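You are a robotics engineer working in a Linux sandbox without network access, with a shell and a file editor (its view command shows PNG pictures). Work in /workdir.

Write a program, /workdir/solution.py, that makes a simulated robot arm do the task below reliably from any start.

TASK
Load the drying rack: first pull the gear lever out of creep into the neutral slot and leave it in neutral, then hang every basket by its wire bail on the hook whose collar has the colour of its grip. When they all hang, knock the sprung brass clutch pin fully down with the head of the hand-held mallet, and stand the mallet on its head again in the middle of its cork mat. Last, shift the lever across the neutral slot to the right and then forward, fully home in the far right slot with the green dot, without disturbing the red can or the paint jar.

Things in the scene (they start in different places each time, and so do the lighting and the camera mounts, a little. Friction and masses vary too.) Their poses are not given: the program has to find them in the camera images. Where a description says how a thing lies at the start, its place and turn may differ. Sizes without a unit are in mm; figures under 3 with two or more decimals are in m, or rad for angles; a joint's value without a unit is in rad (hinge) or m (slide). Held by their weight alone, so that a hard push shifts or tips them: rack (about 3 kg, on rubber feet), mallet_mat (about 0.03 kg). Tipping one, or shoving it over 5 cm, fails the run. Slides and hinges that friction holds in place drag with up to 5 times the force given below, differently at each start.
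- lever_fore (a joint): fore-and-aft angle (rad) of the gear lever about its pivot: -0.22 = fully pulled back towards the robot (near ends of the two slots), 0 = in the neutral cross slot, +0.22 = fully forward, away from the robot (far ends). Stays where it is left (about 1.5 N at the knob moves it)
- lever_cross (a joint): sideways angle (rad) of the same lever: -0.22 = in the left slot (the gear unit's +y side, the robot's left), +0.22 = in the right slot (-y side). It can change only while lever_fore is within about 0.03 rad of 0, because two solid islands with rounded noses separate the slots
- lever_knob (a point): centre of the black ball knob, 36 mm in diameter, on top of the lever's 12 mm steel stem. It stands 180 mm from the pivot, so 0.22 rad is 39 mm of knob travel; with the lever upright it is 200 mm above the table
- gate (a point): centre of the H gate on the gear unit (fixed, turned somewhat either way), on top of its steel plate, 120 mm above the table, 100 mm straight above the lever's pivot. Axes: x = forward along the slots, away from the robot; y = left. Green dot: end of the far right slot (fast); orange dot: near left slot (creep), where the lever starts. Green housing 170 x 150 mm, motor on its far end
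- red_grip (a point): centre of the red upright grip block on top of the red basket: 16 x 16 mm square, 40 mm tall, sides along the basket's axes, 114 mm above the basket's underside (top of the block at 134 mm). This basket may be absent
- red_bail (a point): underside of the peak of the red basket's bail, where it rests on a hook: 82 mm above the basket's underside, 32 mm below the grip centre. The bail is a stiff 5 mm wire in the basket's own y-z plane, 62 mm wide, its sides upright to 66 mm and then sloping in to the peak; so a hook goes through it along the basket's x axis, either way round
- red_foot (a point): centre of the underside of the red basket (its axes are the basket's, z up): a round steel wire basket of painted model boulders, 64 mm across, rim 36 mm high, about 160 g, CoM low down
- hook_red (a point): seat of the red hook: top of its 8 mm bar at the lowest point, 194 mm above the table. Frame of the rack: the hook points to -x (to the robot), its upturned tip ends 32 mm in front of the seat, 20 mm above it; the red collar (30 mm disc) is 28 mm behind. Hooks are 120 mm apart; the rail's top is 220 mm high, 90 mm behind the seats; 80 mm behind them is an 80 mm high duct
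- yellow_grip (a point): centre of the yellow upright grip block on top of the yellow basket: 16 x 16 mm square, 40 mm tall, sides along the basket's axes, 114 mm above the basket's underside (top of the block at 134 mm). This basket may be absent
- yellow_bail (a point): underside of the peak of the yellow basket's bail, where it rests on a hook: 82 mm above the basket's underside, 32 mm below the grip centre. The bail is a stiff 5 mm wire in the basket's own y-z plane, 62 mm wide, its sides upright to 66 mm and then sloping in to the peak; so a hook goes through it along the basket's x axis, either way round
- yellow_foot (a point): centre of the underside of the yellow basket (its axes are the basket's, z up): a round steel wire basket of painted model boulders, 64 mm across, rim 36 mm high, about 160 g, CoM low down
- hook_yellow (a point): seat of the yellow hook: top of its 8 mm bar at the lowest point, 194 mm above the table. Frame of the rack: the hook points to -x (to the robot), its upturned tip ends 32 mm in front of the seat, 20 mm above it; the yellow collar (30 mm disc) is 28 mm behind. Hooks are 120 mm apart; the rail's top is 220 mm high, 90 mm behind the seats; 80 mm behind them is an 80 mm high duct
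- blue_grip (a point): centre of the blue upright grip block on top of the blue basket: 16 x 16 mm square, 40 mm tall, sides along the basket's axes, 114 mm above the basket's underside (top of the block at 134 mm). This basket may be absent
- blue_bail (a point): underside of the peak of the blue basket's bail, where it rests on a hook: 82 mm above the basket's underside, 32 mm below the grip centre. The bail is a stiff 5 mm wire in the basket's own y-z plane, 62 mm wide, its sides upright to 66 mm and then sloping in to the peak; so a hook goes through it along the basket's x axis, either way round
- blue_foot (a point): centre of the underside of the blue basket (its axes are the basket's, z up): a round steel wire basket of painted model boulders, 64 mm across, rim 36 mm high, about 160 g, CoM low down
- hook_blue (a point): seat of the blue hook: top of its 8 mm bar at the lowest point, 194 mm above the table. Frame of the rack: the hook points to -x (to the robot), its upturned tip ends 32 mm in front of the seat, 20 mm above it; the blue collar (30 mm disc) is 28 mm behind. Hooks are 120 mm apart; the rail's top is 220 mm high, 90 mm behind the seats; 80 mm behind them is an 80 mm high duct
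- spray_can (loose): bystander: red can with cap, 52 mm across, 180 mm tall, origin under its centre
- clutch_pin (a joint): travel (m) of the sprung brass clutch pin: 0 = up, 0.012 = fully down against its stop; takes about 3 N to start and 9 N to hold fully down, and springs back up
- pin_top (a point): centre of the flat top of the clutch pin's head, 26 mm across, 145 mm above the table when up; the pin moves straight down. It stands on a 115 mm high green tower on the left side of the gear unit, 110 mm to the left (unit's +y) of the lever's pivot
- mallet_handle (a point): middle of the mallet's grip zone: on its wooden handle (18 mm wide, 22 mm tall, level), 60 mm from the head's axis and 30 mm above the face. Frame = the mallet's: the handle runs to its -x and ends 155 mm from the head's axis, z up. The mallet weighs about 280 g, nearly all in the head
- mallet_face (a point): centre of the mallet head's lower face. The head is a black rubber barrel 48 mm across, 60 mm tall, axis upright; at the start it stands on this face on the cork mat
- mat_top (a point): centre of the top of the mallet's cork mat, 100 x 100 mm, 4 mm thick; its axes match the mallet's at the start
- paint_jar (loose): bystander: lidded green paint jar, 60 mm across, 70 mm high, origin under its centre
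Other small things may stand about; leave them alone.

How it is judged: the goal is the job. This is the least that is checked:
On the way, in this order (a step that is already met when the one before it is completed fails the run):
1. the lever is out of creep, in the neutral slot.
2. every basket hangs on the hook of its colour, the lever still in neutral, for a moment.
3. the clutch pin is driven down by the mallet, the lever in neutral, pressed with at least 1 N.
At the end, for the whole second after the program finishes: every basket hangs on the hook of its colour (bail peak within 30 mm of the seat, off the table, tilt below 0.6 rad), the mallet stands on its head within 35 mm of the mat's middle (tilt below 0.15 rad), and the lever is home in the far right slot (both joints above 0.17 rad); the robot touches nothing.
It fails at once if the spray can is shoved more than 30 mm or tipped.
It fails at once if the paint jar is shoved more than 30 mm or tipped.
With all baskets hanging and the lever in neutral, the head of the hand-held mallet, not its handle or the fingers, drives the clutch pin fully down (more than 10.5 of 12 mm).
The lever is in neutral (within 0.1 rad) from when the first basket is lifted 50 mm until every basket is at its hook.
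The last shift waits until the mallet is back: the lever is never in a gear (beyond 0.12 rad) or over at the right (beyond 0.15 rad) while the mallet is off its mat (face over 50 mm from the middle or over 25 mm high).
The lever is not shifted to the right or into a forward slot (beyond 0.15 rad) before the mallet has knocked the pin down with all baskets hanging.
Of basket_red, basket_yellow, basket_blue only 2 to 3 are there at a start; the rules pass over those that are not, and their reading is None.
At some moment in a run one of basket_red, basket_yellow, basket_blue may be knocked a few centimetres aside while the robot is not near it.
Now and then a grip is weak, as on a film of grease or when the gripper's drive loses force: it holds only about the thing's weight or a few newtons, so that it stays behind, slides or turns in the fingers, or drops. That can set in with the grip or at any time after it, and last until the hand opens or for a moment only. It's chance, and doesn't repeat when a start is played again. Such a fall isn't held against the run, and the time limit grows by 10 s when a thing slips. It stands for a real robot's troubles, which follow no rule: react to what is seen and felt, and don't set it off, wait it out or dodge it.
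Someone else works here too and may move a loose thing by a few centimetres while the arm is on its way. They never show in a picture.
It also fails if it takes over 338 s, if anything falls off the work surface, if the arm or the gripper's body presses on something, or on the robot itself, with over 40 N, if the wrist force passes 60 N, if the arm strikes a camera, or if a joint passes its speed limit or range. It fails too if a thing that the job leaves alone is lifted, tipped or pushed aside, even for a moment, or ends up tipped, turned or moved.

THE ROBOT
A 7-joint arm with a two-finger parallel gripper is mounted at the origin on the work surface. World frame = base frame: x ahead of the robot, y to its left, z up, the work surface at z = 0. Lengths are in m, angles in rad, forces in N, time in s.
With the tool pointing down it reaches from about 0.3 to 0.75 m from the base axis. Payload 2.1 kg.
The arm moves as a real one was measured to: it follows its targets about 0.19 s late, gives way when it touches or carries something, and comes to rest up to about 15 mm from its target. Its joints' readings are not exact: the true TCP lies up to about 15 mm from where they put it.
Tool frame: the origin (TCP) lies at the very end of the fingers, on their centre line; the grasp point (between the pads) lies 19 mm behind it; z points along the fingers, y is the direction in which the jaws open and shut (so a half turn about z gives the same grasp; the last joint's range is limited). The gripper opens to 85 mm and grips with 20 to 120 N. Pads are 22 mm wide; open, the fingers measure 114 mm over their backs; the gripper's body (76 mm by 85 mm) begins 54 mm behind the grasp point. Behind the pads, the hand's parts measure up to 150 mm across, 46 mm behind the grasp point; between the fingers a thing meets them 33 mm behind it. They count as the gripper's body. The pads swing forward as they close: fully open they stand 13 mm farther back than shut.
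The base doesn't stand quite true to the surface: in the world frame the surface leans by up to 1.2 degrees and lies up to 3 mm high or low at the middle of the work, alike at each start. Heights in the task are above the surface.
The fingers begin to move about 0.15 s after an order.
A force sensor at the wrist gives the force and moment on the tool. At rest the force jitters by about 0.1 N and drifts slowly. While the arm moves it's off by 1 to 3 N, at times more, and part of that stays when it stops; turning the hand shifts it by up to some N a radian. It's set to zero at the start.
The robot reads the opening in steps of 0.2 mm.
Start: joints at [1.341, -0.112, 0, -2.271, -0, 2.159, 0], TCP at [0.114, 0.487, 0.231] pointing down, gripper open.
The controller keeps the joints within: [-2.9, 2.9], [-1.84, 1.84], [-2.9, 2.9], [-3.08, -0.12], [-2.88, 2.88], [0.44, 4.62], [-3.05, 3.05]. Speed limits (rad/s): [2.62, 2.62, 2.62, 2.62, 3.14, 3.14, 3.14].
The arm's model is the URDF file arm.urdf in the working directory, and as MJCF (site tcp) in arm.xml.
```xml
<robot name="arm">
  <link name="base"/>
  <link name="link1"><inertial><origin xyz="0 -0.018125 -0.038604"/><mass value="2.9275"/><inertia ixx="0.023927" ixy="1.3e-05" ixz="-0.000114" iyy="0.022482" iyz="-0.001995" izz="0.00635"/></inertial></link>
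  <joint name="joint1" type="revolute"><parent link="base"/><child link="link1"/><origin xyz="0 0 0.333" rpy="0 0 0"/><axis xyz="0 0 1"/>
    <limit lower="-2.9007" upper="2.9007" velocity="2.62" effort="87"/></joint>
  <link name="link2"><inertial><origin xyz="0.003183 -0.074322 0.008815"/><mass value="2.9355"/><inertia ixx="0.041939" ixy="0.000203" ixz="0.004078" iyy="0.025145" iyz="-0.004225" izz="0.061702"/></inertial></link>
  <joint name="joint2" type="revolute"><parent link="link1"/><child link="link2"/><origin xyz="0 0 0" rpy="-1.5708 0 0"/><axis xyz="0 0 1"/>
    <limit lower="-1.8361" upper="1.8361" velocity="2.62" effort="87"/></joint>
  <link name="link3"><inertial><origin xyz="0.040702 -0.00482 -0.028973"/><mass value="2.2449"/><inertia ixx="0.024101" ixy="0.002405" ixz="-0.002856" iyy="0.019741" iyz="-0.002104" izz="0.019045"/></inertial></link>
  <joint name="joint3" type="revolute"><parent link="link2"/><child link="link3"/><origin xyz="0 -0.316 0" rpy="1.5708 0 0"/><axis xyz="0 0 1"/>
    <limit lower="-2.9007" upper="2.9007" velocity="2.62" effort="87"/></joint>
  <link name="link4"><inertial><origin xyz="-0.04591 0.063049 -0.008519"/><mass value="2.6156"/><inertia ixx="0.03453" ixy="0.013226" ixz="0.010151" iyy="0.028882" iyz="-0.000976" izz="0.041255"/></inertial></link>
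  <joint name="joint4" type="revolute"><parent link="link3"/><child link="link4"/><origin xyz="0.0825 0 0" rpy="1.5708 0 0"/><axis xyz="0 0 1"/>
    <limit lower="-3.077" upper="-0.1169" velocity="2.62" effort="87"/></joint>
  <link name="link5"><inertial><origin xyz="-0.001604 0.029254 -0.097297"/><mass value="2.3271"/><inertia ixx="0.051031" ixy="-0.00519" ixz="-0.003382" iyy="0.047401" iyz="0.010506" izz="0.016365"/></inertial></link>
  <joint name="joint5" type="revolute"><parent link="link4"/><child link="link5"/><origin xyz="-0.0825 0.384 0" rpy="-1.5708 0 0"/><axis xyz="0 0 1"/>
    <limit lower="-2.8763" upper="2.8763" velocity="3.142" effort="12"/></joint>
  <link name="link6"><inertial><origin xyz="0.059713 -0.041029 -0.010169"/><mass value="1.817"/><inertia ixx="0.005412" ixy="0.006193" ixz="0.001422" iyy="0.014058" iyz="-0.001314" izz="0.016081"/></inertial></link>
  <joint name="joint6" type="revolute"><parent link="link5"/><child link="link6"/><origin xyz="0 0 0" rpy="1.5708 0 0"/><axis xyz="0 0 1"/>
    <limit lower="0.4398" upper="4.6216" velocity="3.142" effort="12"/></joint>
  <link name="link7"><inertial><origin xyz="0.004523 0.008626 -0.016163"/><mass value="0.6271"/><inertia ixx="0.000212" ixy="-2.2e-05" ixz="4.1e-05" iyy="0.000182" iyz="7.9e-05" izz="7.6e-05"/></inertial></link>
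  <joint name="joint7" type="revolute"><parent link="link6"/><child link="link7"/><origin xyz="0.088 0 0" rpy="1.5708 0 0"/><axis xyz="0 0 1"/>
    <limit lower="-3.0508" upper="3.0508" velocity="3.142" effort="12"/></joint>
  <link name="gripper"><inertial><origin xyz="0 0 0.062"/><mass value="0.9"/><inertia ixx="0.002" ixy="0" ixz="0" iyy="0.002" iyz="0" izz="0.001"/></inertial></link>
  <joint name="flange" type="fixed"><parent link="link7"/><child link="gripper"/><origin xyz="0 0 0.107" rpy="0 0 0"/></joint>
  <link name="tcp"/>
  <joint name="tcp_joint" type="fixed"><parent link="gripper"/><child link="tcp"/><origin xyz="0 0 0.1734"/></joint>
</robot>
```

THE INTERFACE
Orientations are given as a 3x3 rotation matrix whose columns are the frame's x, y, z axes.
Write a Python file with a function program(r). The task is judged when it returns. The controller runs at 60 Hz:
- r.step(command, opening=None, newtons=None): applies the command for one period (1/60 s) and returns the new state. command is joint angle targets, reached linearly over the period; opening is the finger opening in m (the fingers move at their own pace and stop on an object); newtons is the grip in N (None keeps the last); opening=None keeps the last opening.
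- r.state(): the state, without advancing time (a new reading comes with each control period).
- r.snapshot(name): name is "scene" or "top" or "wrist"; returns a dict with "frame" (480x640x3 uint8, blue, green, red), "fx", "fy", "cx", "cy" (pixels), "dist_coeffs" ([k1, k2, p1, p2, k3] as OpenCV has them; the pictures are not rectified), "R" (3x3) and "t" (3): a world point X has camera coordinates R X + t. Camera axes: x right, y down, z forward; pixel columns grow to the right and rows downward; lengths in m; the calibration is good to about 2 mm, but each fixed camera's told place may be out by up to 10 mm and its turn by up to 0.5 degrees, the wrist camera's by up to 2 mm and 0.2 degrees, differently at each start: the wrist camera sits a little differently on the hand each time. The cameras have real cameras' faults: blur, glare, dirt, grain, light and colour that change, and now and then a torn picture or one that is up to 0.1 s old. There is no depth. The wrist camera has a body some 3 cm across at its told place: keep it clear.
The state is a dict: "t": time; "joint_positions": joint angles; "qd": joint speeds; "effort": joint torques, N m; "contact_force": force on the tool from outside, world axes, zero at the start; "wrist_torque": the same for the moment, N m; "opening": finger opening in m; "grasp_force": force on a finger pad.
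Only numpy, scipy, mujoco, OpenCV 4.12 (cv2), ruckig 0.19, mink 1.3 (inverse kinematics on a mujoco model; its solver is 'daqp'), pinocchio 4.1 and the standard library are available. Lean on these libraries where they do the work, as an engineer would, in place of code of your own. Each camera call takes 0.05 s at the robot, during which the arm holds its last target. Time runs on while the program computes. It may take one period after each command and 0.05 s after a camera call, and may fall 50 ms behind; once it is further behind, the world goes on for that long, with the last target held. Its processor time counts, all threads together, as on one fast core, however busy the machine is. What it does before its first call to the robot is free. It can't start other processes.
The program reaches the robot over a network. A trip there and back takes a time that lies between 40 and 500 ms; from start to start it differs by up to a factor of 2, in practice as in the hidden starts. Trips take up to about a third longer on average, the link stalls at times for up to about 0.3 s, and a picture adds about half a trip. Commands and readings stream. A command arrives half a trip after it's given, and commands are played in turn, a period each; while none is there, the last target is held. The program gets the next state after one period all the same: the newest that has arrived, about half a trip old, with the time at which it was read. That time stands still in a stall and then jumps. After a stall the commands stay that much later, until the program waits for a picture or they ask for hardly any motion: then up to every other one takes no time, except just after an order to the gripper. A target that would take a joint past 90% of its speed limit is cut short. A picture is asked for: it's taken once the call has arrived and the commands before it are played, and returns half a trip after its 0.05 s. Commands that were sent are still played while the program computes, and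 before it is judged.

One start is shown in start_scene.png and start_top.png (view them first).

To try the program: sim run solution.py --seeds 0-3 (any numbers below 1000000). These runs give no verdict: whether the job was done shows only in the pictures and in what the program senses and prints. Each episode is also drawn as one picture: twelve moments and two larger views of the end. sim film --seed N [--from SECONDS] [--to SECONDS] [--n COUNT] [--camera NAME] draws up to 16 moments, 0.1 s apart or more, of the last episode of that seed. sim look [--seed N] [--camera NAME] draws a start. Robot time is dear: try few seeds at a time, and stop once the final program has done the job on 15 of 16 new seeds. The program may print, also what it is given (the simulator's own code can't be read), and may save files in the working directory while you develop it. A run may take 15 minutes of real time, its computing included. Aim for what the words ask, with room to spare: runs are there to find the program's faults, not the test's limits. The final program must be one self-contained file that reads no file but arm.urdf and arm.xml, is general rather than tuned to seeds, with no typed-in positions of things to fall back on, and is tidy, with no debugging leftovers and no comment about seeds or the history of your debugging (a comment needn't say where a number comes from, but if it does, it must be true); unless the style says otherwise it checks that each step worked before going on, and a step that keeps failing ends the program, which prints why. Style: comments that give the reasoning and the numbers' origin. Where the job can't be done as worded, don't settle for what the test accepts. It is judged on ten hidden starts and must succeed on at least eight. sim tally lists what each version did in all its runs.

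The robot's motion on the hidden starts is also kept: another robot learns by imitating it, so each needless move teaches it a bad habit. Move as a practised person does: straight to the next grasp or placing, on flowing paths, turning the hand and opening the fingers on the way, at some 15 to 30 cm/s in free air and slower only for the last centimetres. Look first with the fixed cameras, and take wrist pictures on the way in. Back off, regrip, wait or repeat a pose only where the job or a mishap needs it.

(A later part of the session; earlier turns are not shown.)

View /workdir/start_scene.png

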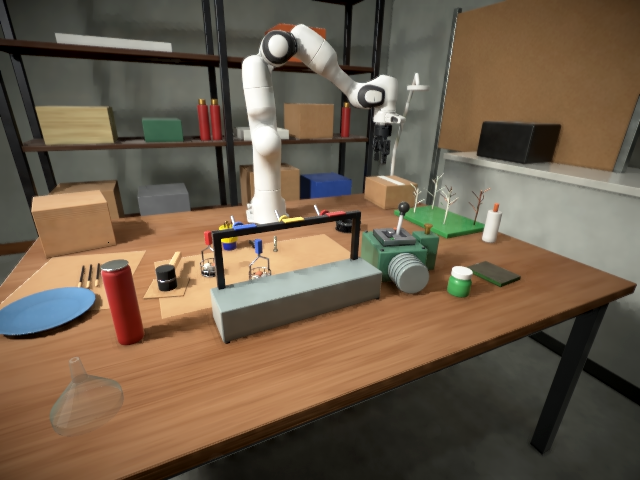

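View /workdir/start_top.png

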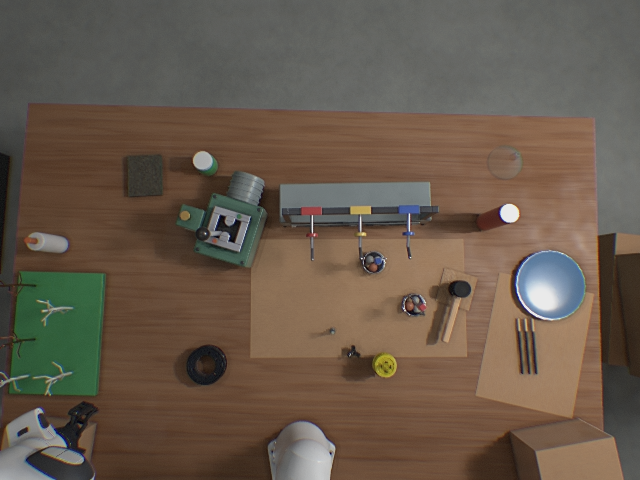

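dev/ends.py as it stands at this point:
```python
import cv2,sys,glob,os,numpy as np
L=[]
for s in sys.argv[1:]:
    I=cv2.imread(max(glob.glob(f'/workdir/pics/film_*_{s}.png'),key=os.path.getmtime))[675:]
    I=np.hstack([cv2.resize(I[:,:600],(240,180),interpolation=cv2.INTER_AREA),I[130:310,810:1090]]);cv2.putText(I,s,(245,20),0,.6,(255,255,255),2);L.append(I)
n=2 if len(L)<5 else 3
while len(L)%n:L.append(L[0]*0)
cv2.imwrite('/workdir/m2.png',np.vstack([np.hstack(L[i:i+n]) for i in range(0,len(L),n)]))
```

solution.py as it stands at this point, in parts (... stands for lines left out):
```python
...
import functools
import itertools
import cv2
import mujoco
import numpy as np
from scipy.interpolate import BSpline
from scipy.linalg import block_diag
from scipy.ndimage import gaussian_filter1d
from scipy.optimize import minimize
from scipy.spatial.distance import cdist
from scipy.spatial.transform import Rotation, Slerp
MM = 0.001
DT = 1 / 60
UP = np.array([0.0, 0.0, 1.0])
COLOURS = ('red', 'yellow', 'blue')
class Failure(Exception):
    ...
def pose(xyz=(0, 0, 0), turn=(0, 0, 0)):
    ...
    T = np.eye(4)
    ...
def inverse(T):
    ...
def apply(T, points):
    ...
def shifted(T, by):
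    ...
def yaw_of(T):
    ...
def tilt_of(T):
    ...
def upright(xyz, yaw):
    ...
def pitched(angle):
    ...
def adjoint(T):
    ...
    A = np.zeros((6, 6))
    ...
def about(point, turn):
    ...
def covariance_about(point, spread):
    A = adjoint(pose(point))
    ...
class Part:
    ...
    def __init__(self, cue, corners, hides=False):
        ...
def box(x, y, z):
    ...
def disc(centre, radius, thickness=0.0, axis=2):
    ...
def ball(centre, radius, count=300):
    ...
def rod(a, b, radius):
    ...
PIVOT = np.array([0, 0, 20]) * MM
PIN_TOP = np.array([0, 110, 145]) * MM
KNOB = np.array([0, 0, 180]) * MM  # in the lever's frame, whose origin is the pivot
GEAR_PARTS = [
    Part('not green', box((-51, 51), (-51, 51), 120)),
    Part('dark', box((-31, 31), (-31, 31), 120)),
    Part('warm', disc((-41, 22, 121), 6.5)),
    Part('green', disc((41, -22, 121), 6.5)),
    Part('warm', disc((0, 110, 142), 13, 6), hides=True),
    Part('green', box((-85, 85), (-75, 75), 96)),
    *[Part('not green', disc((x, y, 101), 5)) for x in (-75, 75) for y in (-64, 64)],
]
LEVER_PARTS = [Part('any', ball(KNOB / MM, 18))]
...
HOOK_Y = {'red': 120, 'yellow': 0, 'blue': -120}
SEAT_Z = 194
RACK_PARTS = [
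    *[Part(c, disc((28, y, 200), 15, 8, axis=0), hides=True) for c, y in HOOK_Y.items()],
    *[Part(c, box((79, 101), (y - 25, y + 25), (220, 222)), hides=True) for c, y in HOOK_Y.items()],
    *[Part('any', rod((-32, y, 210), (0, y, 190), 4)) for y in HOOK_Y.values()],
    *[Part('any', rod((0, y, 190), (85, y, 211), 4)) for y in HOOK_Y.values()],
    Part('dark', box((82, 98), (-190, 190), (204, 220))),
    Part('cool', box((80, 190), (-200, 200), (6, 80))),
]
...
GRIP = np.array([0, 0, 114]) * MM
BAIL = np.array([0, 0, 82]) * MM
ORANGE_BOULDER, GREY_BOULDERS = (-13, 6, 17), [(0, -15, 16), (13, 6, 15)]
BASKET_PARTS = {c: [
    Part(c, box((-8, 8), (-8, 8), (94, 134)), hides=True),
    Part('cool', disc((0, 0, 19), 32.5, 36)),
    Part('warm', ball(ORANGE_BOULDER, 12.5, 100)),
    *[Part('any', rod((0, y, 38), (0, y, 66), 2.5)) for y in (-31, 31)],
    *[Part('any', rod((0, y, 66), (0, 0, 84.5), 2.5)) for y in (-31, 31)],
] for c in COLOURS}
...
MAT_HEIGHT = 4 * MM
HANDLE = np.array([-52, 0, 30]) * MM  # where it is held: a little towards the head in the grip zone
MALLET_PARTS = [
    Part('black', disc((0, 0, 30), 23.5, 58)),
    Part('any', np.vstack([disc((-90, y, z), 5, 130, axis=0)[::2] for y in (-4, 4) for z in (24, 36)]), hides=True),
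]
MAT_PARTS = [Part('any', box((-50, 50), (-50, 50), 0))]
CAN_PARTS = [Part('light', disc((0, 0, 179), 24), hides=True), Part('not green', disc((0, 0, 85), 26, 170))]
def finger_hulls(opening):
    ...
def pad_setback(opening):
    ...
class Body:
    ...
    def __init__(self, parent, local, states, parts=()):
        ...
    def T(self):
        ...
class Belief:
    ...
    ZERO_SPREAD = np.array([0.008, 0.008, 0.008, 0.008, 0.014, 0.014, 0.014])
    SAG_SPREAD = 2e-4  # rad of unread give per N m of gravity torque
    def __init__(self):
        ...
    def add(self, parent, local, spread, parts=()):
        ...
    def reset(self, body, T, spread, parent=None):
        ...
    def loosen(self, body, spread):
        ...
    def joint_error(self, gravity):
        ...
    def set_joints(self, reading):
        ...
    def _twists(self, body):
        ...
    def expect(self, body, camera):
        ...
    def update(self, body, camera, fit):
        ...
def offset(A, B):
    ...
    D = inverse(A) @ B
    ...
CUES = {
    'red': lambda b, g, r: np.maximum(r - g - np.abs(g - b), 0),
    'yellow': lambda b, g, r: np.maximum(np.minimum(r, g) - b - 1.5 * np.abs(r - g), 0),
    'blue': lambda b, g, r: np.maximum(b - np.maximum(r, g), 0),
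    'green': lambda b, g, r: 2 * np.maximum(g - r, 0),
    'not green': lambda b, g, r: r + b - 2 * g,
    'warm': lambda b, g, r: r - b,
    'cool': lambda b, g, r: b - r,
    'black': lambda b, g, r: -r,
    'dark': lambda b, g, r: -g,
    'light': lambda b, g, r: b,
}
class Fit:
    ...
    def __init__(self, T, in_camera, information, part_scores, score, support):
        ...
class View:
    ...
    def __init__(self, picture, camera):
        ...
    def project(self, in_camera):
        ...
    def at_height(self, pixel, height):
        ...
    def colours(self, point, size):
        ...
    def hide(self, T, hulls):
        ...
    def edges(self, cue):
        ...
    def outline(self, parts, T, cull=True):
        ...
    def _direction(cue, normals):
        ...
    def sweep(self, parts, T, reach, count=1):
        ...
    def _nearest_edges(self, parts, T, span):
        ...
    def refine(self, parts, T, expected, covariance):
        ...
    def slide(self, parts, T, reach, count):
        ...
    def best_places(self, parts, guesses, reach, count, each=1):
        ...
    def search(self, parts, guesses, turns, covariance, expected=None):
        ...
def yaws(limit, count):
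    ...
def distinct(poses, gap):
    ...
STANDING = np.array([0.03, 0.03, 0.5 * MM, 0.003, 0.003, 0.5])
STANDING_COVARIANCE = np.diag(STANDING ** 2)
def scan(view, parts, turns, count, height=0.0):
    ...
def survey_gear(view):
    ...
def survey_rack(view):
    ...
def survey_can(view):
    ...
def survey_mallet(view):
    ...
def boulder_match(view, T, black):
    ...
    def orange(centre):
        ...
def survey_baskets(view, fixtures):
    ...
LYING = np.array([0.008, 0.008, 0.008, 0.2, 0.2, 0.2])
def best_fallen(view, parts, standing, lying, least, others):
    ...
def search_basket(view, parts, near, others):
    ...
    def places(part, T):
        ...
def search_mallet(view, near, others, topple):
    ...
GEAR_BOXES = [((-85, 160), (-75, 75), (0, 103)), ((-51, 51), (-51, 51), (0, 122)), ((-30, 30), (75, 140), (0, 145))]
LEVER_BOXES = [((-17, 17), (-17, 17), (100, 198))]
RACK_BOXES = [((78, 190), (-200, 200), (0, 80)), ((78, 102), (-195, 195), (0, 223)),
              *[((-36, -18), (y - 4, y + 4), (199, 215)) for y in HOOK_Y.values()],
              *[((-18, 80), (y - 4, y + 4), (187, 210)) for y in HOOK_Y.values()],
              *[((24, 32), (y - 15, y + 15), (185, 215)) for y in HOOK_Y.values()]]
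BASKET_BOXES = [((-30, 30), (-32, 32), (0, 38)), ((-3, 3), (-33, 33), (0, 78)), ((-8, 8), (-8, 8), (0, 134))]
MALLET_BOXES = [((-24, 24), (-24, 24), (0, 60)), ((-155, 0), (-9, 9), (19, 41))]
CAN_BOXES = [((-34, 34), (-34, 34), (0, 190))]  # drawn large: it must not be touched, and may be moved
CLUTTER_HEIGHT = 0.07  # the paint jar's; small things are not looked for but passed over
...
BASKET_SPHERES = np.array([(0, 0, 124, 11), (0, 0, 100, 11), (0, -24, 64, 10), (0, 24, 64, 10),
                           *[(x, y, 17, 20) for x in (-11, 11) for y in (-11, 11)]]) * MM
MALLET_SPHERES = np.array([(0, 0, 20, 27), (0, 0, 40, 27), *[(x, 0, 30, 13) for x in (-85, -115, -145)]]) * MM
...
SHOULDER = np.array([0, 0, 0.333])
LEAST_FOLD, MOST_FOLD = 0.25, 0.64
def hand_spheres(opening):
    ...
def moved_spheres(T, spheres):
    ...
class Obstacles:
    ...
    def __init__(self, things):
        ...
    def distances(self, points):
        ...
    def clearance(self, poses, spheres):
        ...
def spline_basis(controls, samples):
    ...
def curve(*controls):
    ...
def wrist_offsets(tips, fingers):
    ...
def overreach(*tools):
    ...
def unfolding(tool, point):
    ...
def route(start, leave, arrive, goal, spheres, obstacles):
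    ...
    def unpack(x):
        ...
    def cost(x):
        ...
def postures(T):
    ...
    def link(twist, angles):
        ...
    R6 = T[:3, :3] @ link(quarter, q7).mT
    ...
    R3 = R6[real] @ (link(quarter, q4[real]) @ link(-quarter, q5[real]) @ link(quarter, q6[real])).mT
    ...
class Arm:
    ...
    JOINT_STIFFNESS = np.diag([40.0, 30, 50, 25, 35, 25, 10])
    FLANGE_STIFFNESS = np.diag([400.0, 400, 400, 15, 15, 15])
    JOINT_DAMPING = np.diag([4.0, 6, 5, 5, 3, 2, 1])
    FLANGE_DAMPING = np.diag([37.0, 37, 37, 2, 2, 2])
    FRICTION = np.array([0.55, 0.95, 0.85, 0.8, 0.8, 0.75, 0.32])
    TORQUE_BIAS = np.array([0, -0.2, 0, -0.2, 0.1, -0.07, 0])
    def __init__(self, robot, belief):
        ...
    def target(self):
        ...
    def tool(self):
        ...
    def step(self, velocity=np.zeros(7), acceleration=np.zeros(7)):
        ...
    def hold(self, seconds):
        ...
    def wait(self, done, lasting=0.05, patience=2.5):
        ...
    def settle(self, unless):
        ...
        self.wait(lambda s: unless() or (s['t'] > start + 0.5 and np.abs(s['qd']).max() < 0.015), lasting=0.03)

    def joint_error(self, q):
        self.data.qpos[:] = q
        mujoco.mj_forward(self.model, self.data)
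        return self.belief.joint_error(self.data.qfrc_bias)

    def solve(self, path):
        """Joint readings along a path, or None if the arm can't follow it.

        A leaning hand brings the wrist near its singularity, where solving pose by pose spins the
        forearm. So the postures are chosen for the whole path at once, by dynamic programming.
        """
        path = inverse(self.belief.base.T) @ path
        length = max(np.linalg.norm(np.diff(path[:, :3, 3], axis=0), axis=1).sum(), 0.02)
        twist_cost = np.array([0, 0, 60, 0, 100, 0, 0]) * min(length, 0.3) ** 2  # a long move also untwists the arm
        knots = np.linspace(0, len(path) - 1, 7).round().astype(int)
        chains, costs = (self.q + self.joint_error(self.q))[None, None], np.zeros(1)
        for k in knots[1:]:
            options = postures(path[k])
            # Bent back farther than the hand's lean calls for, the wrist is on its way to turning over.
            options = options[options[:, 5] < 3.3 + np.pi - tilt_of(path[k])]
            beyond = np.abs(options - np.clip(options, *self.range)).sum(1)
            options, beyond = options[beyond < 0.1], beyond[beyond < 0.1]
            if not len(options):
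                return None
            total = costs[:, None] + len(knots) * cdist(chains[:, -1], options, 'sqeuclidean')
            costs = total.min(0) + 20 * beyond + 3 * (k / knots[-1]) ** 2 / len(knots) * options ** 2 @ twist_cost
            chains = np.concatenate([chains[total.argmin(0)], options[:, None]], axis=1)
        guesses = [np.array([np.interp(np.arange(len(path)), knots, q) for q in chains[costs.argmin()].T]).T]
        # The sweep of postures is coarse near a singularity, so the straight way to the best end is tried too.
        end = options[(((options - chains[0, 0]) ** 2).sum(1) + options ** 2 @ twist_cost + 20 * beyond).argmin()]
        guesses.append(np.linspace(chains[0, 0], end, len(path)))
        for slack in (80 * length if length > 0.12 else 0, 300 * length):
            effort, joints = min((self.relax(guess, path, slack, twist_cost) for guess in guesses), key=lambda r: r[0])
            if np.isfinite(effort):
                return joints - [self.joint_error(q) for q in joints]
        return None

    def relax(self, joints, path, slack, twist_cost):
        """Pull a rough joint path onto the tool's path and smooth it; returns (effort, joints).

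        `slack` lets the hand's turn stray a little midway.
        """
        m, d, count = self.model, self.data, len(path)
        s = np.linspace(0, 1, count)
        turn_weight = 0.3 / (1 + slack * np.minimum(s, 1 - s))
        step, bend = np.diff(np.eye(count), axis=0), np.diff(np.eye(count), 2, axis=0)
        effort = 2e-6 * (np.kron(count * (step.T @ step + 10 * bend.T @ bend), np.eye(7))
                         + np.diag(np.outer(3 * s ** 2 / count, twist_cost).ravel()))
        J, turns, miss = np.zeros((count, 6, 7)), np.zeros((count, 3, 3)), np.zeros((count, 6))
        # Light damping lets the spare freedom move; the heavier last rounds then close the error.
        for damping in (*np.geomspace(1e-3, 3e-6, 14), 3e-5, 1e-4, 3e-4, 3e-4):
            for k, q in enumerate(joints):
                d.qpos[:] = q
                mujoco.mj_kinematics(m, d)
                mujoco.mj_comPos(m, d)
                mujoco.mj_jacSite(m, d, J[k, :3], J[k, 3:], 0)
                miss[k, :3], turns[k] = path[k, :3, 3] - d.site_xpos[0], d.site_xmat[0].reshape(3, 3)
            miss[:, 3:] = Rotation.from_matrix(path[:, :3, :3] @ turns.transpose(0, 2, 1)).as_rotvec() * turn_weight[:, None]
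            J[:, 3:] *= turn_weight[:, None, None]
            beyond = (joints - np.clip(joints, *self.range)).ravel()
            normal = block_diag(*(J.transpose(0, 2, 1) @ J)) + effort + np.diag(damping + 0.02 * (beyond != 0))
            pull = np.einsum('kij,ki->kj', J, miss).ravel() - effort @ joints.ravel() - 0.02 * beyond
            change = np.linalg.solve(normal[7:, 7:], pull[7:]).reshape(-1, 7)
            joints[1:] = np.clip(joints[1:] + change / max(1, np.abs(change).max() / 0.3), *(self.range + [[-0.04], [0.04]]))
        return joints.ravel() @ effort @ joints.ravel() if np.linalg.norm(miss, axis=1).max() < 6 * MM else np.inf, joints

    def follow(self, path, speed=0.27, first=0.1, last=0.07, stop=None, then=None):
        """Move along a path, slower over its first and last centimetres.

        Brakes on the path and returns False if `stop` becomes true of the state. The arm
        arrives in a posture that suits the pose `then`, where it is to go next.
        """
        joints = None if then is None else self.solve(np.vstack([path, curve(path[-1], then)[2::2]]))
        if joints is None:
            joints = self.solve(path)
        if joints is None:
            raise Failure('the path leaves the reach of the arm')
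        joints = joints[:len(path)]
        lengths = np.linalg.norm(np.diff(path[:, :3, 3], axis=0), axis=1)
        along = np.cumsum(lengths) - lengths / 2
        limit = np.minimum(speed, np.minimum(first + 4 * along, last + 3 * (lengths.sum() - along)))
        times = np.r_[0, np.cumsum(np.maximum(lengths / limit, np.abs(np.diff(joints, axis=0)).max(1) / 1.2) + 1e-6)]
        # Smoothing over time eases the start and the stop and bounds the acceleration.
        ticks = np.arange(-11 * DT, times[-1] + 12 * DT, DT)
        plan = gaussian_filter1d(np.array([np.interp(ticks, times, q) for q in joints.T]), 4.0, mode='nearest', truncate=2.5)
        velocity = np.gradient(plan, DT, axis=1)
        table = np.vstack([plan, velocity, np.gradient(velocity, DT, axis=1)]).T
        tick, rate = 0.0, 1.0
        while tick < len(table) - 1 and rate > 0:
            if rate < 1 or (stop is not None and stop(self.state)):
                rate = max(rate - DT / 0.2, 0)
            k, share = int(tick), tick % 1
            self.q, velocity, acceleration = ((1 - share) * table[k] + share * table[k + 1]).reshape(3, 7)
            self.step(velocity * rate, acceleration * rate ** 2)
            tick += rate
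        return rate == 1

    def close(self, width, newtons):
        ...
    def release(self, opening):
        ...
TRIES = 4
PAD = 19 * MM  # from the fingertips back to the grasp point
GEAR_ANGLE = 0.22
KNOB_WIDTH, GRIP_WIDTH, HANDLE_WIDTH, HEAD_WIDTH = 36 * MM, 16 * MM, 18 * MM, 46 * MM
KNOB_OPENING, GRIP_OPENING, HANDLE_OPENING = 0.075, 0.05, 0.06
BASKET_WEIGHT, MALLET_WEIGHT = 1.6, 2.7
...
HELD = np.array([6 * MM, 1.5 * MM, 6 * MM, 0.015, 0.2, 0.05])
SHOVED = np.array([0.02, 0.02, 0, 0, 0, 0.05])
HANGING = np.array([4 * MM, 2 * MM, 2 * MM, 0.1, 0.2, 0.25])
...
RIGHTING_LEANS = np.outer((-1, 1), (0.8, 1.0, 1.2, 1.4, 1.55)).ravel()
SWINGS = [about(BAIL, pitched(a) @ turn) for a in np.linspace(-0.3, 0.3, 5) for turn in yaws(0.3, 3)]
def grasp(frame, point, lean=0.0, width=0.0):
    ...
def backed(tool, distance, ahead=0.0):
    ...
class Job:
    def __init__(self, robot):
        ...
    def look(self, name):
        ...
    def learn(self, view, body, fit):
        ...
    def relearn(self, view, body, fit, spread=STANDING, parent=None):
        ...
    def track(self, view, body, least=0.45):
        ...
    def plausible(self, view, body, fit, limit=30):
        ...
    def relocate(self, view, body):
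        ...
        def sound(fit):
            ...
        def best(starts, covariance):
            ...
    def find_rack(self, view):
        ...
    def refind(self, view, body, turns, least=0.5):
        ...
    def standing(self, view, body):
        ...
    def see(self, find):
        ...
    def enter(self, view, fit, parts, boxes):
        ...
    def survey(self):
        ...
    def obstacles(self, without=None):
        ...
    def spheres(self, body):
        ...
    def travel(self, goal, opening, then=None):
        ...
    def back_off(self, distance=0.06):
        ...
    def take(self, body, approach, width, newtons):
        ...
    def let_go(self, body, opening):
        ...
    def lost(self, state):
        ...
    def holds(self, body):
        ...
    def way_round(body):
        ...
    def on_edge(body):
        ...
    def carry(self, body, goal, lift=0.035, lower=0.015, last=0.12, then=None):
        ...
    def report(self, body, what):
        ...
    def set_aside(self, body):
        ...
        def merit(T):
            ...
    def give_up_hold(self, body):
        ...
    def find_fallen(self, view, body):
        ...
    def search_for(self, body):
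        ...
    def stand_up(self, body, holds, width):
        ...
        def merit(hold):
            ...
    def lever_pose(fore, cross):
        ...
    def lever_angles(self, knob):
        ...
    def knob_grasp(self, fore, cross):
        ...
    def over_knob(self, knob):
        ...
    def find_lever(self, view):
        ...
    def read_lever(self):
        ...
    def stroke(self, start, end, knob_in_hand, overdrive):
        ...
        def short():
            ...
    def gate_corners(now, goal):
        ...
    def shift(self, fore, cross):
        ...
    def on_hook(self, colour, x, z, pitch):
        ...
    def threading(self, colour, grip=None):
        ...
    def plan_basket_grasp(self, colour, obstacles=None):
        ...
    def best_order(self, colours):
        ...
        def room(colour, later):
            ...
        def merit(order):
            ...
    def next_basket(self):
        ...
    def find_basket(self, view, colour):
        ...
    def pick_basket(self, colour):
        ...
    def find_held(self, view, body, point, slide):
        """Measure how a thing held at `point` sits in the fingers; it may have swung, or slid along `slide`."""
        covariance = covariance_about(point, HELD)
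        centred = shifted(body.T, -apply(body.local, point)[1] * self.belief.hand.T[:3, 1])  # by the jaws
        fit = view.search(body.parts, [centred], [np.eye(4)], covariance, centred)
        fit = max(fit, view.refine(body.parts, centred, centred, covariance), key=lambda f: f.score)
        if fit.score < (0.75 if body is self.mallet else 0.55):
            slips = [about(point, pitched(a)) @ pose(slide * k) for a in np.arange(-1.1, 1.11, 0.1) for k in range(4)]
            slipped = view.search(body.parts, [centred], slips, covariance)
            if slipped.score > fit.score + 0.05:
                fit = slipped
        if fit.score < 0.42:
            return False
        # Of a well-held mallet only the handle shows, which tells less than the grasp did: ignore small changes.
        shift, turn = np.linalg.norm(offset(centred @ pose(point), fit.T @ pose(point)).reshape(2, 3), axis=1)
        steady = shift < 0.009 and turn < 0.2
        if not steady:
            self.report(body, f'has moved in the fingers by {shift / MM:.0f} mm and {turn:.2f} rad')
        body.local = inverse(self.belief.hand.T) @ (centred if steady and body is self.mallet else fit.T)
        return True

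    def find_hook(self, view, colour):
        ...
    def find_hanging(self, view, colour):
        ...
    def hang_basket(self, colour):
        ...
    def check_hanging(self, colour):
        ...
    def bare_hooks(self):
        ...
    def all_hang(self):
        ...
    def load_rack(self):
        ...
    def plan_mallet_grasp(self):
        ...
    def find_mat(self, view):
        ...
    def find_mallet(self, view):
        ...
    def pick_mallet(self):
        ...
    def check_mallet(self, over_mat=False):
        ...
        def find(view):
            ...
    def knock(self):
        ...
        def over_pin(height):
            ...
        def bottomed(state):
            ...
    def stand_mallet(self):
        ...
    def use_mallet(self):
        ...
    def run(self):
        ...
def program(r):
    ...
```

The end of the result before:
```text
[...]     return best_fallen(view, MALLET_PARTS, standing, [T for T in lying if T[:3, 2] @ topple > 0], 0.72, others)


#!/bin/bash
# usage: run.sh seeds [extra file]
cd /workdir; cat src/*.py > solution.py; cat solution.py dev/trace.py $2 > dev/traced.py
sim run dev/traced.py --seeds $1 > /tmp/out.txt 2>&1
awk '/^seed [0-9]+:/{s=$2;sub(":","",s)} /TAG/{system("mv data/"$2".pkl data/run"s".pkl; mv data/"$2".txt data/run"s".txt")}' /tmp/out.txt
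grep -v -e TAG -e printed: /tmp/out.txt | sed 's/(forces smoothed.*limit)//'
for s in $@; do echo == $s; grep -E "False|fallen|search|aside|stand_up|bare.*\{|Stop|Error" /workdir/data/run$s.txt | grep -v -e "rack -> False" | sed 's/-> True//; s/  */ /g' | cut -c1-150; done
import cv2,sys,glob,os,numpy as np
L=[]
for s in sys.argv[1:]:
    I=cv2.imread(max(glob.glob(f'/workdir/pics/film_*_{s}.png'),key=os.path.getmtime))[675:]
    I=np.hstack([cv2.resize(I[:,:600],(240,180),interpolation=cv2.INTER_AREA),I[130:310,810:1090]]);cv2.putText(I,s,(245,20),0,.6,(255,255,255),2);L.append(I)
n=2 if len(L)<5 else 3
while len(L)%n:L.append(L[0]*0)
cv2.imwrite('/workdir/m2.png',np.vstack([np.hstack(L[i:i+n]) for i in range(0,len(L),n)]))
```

```bash
cd /workdir && export OMP_NUM_THREADS=1 && cat > /tmp/e.py <<'EOF'
exec(open('dev/ed.py').read())
edit('src/g_job.py',
("steady = shift < 0.009 and turn < 0.2","steady = shift < (0.016 if body is self.mallet else 0.009) and turn < 0.2"))
edit('src/f_arm.py',
('''    def solve(self, path):
        """Joint readings along a path, or None if the arm can't follow it.
''','''    def solve(self, path, stray=0.0):
        """Joint readings along a path, or None if the arm can't follow it; midway it may be off by `stray`.
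'''),
('''            if not len(options):
                return None
''','''            if not len(options):
                if k == knots[-1] or not stray:
                    return None
                options, beyond = chains[:, -1], np.zeros(len(chains))
'''),
('''min((self.relax(guess, path, slack, twist_cost) for guess in guesses), key=lambda r: r[0])''',
 '''min((self.relax(q, path, slack, stray, twist_cost) for q in guesses), key=lambda r: r[0])'''),
("def relax(self, joints, path, slack, twist_cost):","def relax(self, joints, path, slack, stray, twist_cost):"),
('''        return joints.ravel() @ effort @ joints.ravel() if np.linalg.norm(miss, axis=1).max() < 6 * MM else np.inf, joints
''','''        on_path = (np.linalg.norm(miss, axis=1) < 6 * MM + stray * np.sin(np.pi * s)).all()
        return joints.ravel() @ effort @ joints.ravel() if on_path else np.inf, joints
'''),
('''            joints = self.solve(path)
''','''            joints = self.solve(path)
        if joints is None:
            joints = self.solve(path, stray=0.018)  # less than the room that a route keeps
'''))
EOF
python /tmp/e.py; cat src/*.py > solution.py; grep -n "stray" solution.py; python dev/t3.py 1 9 2>&1 | tail -12; awk 'length>125' solution.py | wc -l; grep -n -i -E "seed|debug|todo" solution.py; python -m pyflakes solution.py 2>&1 | head
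```

```text
878:    def solve(self, path, stray=0.0):
879:        """Joint readings along a path, or None if the arm can't follow it; midway it may be off by `stray`.
896:                if k == knots[-1] or not stray:
907:            effort, joints = min((self.relax(q, path, slack, stray, twist_cost) for q in guesses), key=lambda r: r[0])
912:    def relax(self, joints, path, slack, stray, twist_cost):
915:        `slack` lets the hand's turn stray a little midway.
939:        on_path = (np.linalg.norm(miss, axis=1) < 6 * MM + stray * np.sin(np.pi * s)).all()
952:            joints = self.solve(path, stray=0.018)  # less than the room that a route keeps
141.13690705694034
0
```

```bash
cd /workdir && export OMP_NUM_THREADS=1 && sed -i "s/\`slack\` lets the hand's turn stray a little midway./\`slack\` lets the hand's turn give a little midway./" src/f_arm.py && cat src/*.py > solution.py && sim run solution.py --seeds 211,215 2>&1 | tail -30
```

```text
seed 211: ran (67.33 s, 4.53 s of it while the program computed)
  peaks (forces smoothed over 0.04 s; joint_speed as a share of its limit): {'wrist_N': 18.16, 'joint_speed': 0.46}; upsets: ['rack was moved 22 mm at 14.5 s', 'basket_blue knocked at 23.5 s']
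  printed:
    Done: the baskets hang, the pin was knocked down, the mallet is on its mat and the lever is home.
seed 215: ran (63.38 s, 3.7 s of it while the program computed)
  peaks (forces smoothed over 0.04 s; joint_speed as a share of its limit): {'wrist_N': 17.24, 'joint_speed': 0.44}; upsets: ['rack was moved 25 mm at 14.2 s', 'basket_yellow knocked at 46.3 s']
  printed:
    Done: the baskets hang, the pin was knocked down, the mallet is on its mat and the lever is home.
seed 211 drawn, picture: /workdir/pics/film_52_211.png
seed 215 drawn, picture: /workdir/pics/film_52_215.png
2 run
```

```bash
cd /workdir && export OMP_NUM_THREADS=1 && md5sum solution.py && sim run solution.py --seeds 300-303 2>&1 | sed 's/(forces smoothed.*limit)//' | grep -v drawn; sim run solution.py --seeds 304-307 2>&1 | sed 's/(forces smoothed.*limit)//' | grep -v drawn; python dev/ends.py 300 301 302 303 304 305 306 307
```

```text
fdce9bbdb4713d2ebea3445d99695824  solution.py
seed 300: ran (63.48 s, 4.3 s of it while the program computed)
  peaks : {'wrist_N': 28.05, 'joint_speed': 0.43}; upsets: ['rack was moved 15 mm at 13.6 s']
  printed:
    Done: the baskets hang, the pin was knocked down, the mallet is on its mat and the lever is home.
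seed 301: ran (63.82 s, 3.73 s of it while the program computed)
  peaks : {'wrist_N': 17.85, 'joint_speed': 0.44}; upsets: ['rack was moved 23 mm at 14.5 s']
  printed:
    Done: the baskets hang, the pin was knocked down, the mallet is on its mat and the lever is home.
seed 302: ran (82.18 s, 5.53 s of it while the program computed)
  peaks : {'wrist_N': 15.92, 'joint_speed': 0.46}; upsets: ['basket_red was moved 35 mm at 11.1 s']
  printed:
    Done: the baskets hang, the pin was knocked down, the mallet is on its mat and the lever is home.
seed 303: ran (70.02 s, 3.89 s of it while the program computed)
  peaks : {'wrist_N': 14.71, 'joint_speed': 0.46}; upsets: ['basket_blue knocked at 46.1 s']
  printed:
    Done: the baskets hang, the pin was knocked down, the mallet is on its mat and the lever is home.
4 run
seed 304: ran (71.98 s, 5.01 s of it while the program computed)
  peaks : {'wrist_N': 23.3, 'joint_speed': 0.45}
  printed:
    Done: the baskets hang, the pin was knocked down, the mallet is on its mat and the lever is home.
seed 305: ran (76.56 s, 4.49 s of it while the program computed)
  peaks : {'wrist_N': 16.76, 'joint_speed': 0.46}; upsets: ['basket_red knocked at 15.2 s', 'basket_red was moved 32 mm at 21.9 s']
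  printed:
    Done: the baskets hang, the pin was knocked down, the mallet is on its mat and the lever is home.
seed 306: ran (71.08 s, 4.92 s of it while the program computed)
  peaks : {'wrist_N': 11.62, 'joint_speed': 0.44}; upsets: ['basket_red was moved 31 mm at 13.5 s']
  printed:
    Done: the baskets hang, the pin was knocked down, the mallet is on its mat and the lever is home.
seed 307: ran (84.04 s, 5.82 s of it while the program computed)
  peaks : {'wrist_N': 34.01, 'joint_speed': 0.46}
  printed:
    Done: the baskets hang, the pin was knocked down, the mallet is on its mat and the lever is home.
4 run
```

View /workdir/m2.png

```bash
cd /workdir && sim tally | tail -3; ls pics | grep -E "_30[0-7]"
```

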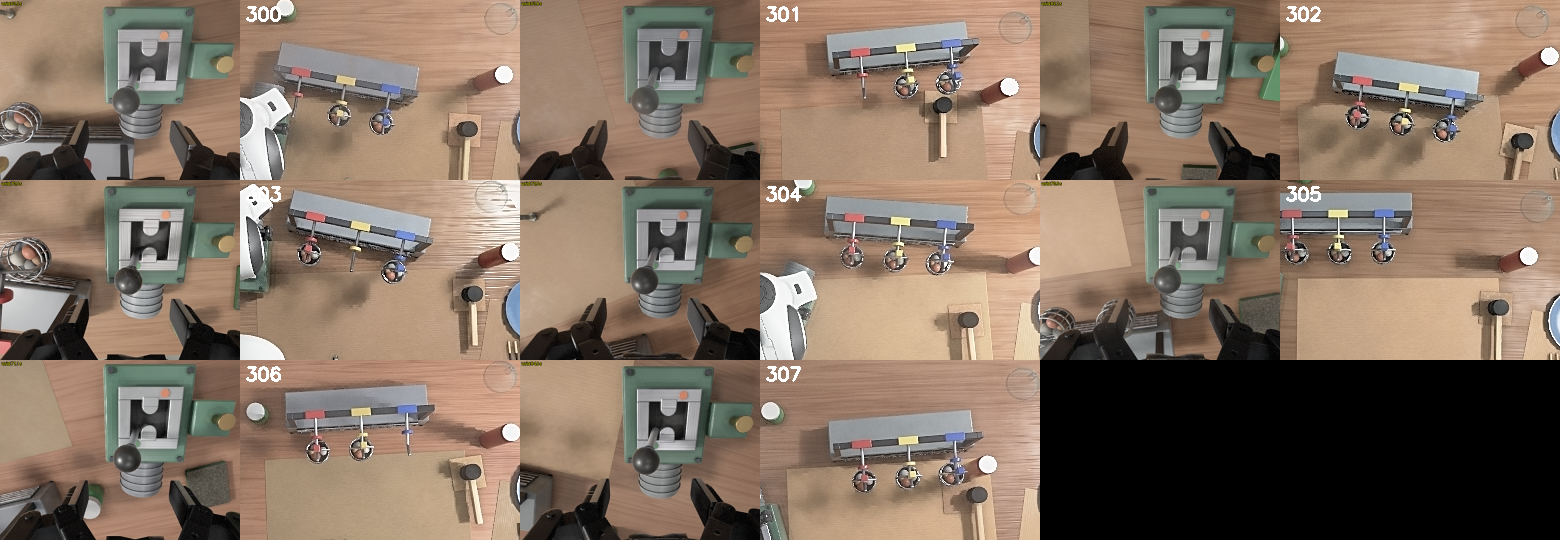

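```text
version 21, solution.py: 16 runs, on seeds 200-215; peak wrist force 27 N, highest fall 93 mm, largest shift of a thing to be left alone 0 mm
version 22, dev/traced.py: 2 runs, on seeds 211,215; peak wrist force 17 N, highest fall 2 mm, largest shift of a thing to be left alone 0 mm
version 23, solution.py as it stands: 10 runs, on seeds 211,215,300-307; peak wrist force 34 N, highest fall 2 mm, largest shift of a thing to be left alone 0 mm
film_56_300.png
film_56_301.png
film_56_302.png
film_56_303.png
film_60_304.png
film_60_305.png
film_60_306.png
film_60_307.png
```

View /workdir/pics/film_60_307.png

View /workdir/pics/film_56_300.png

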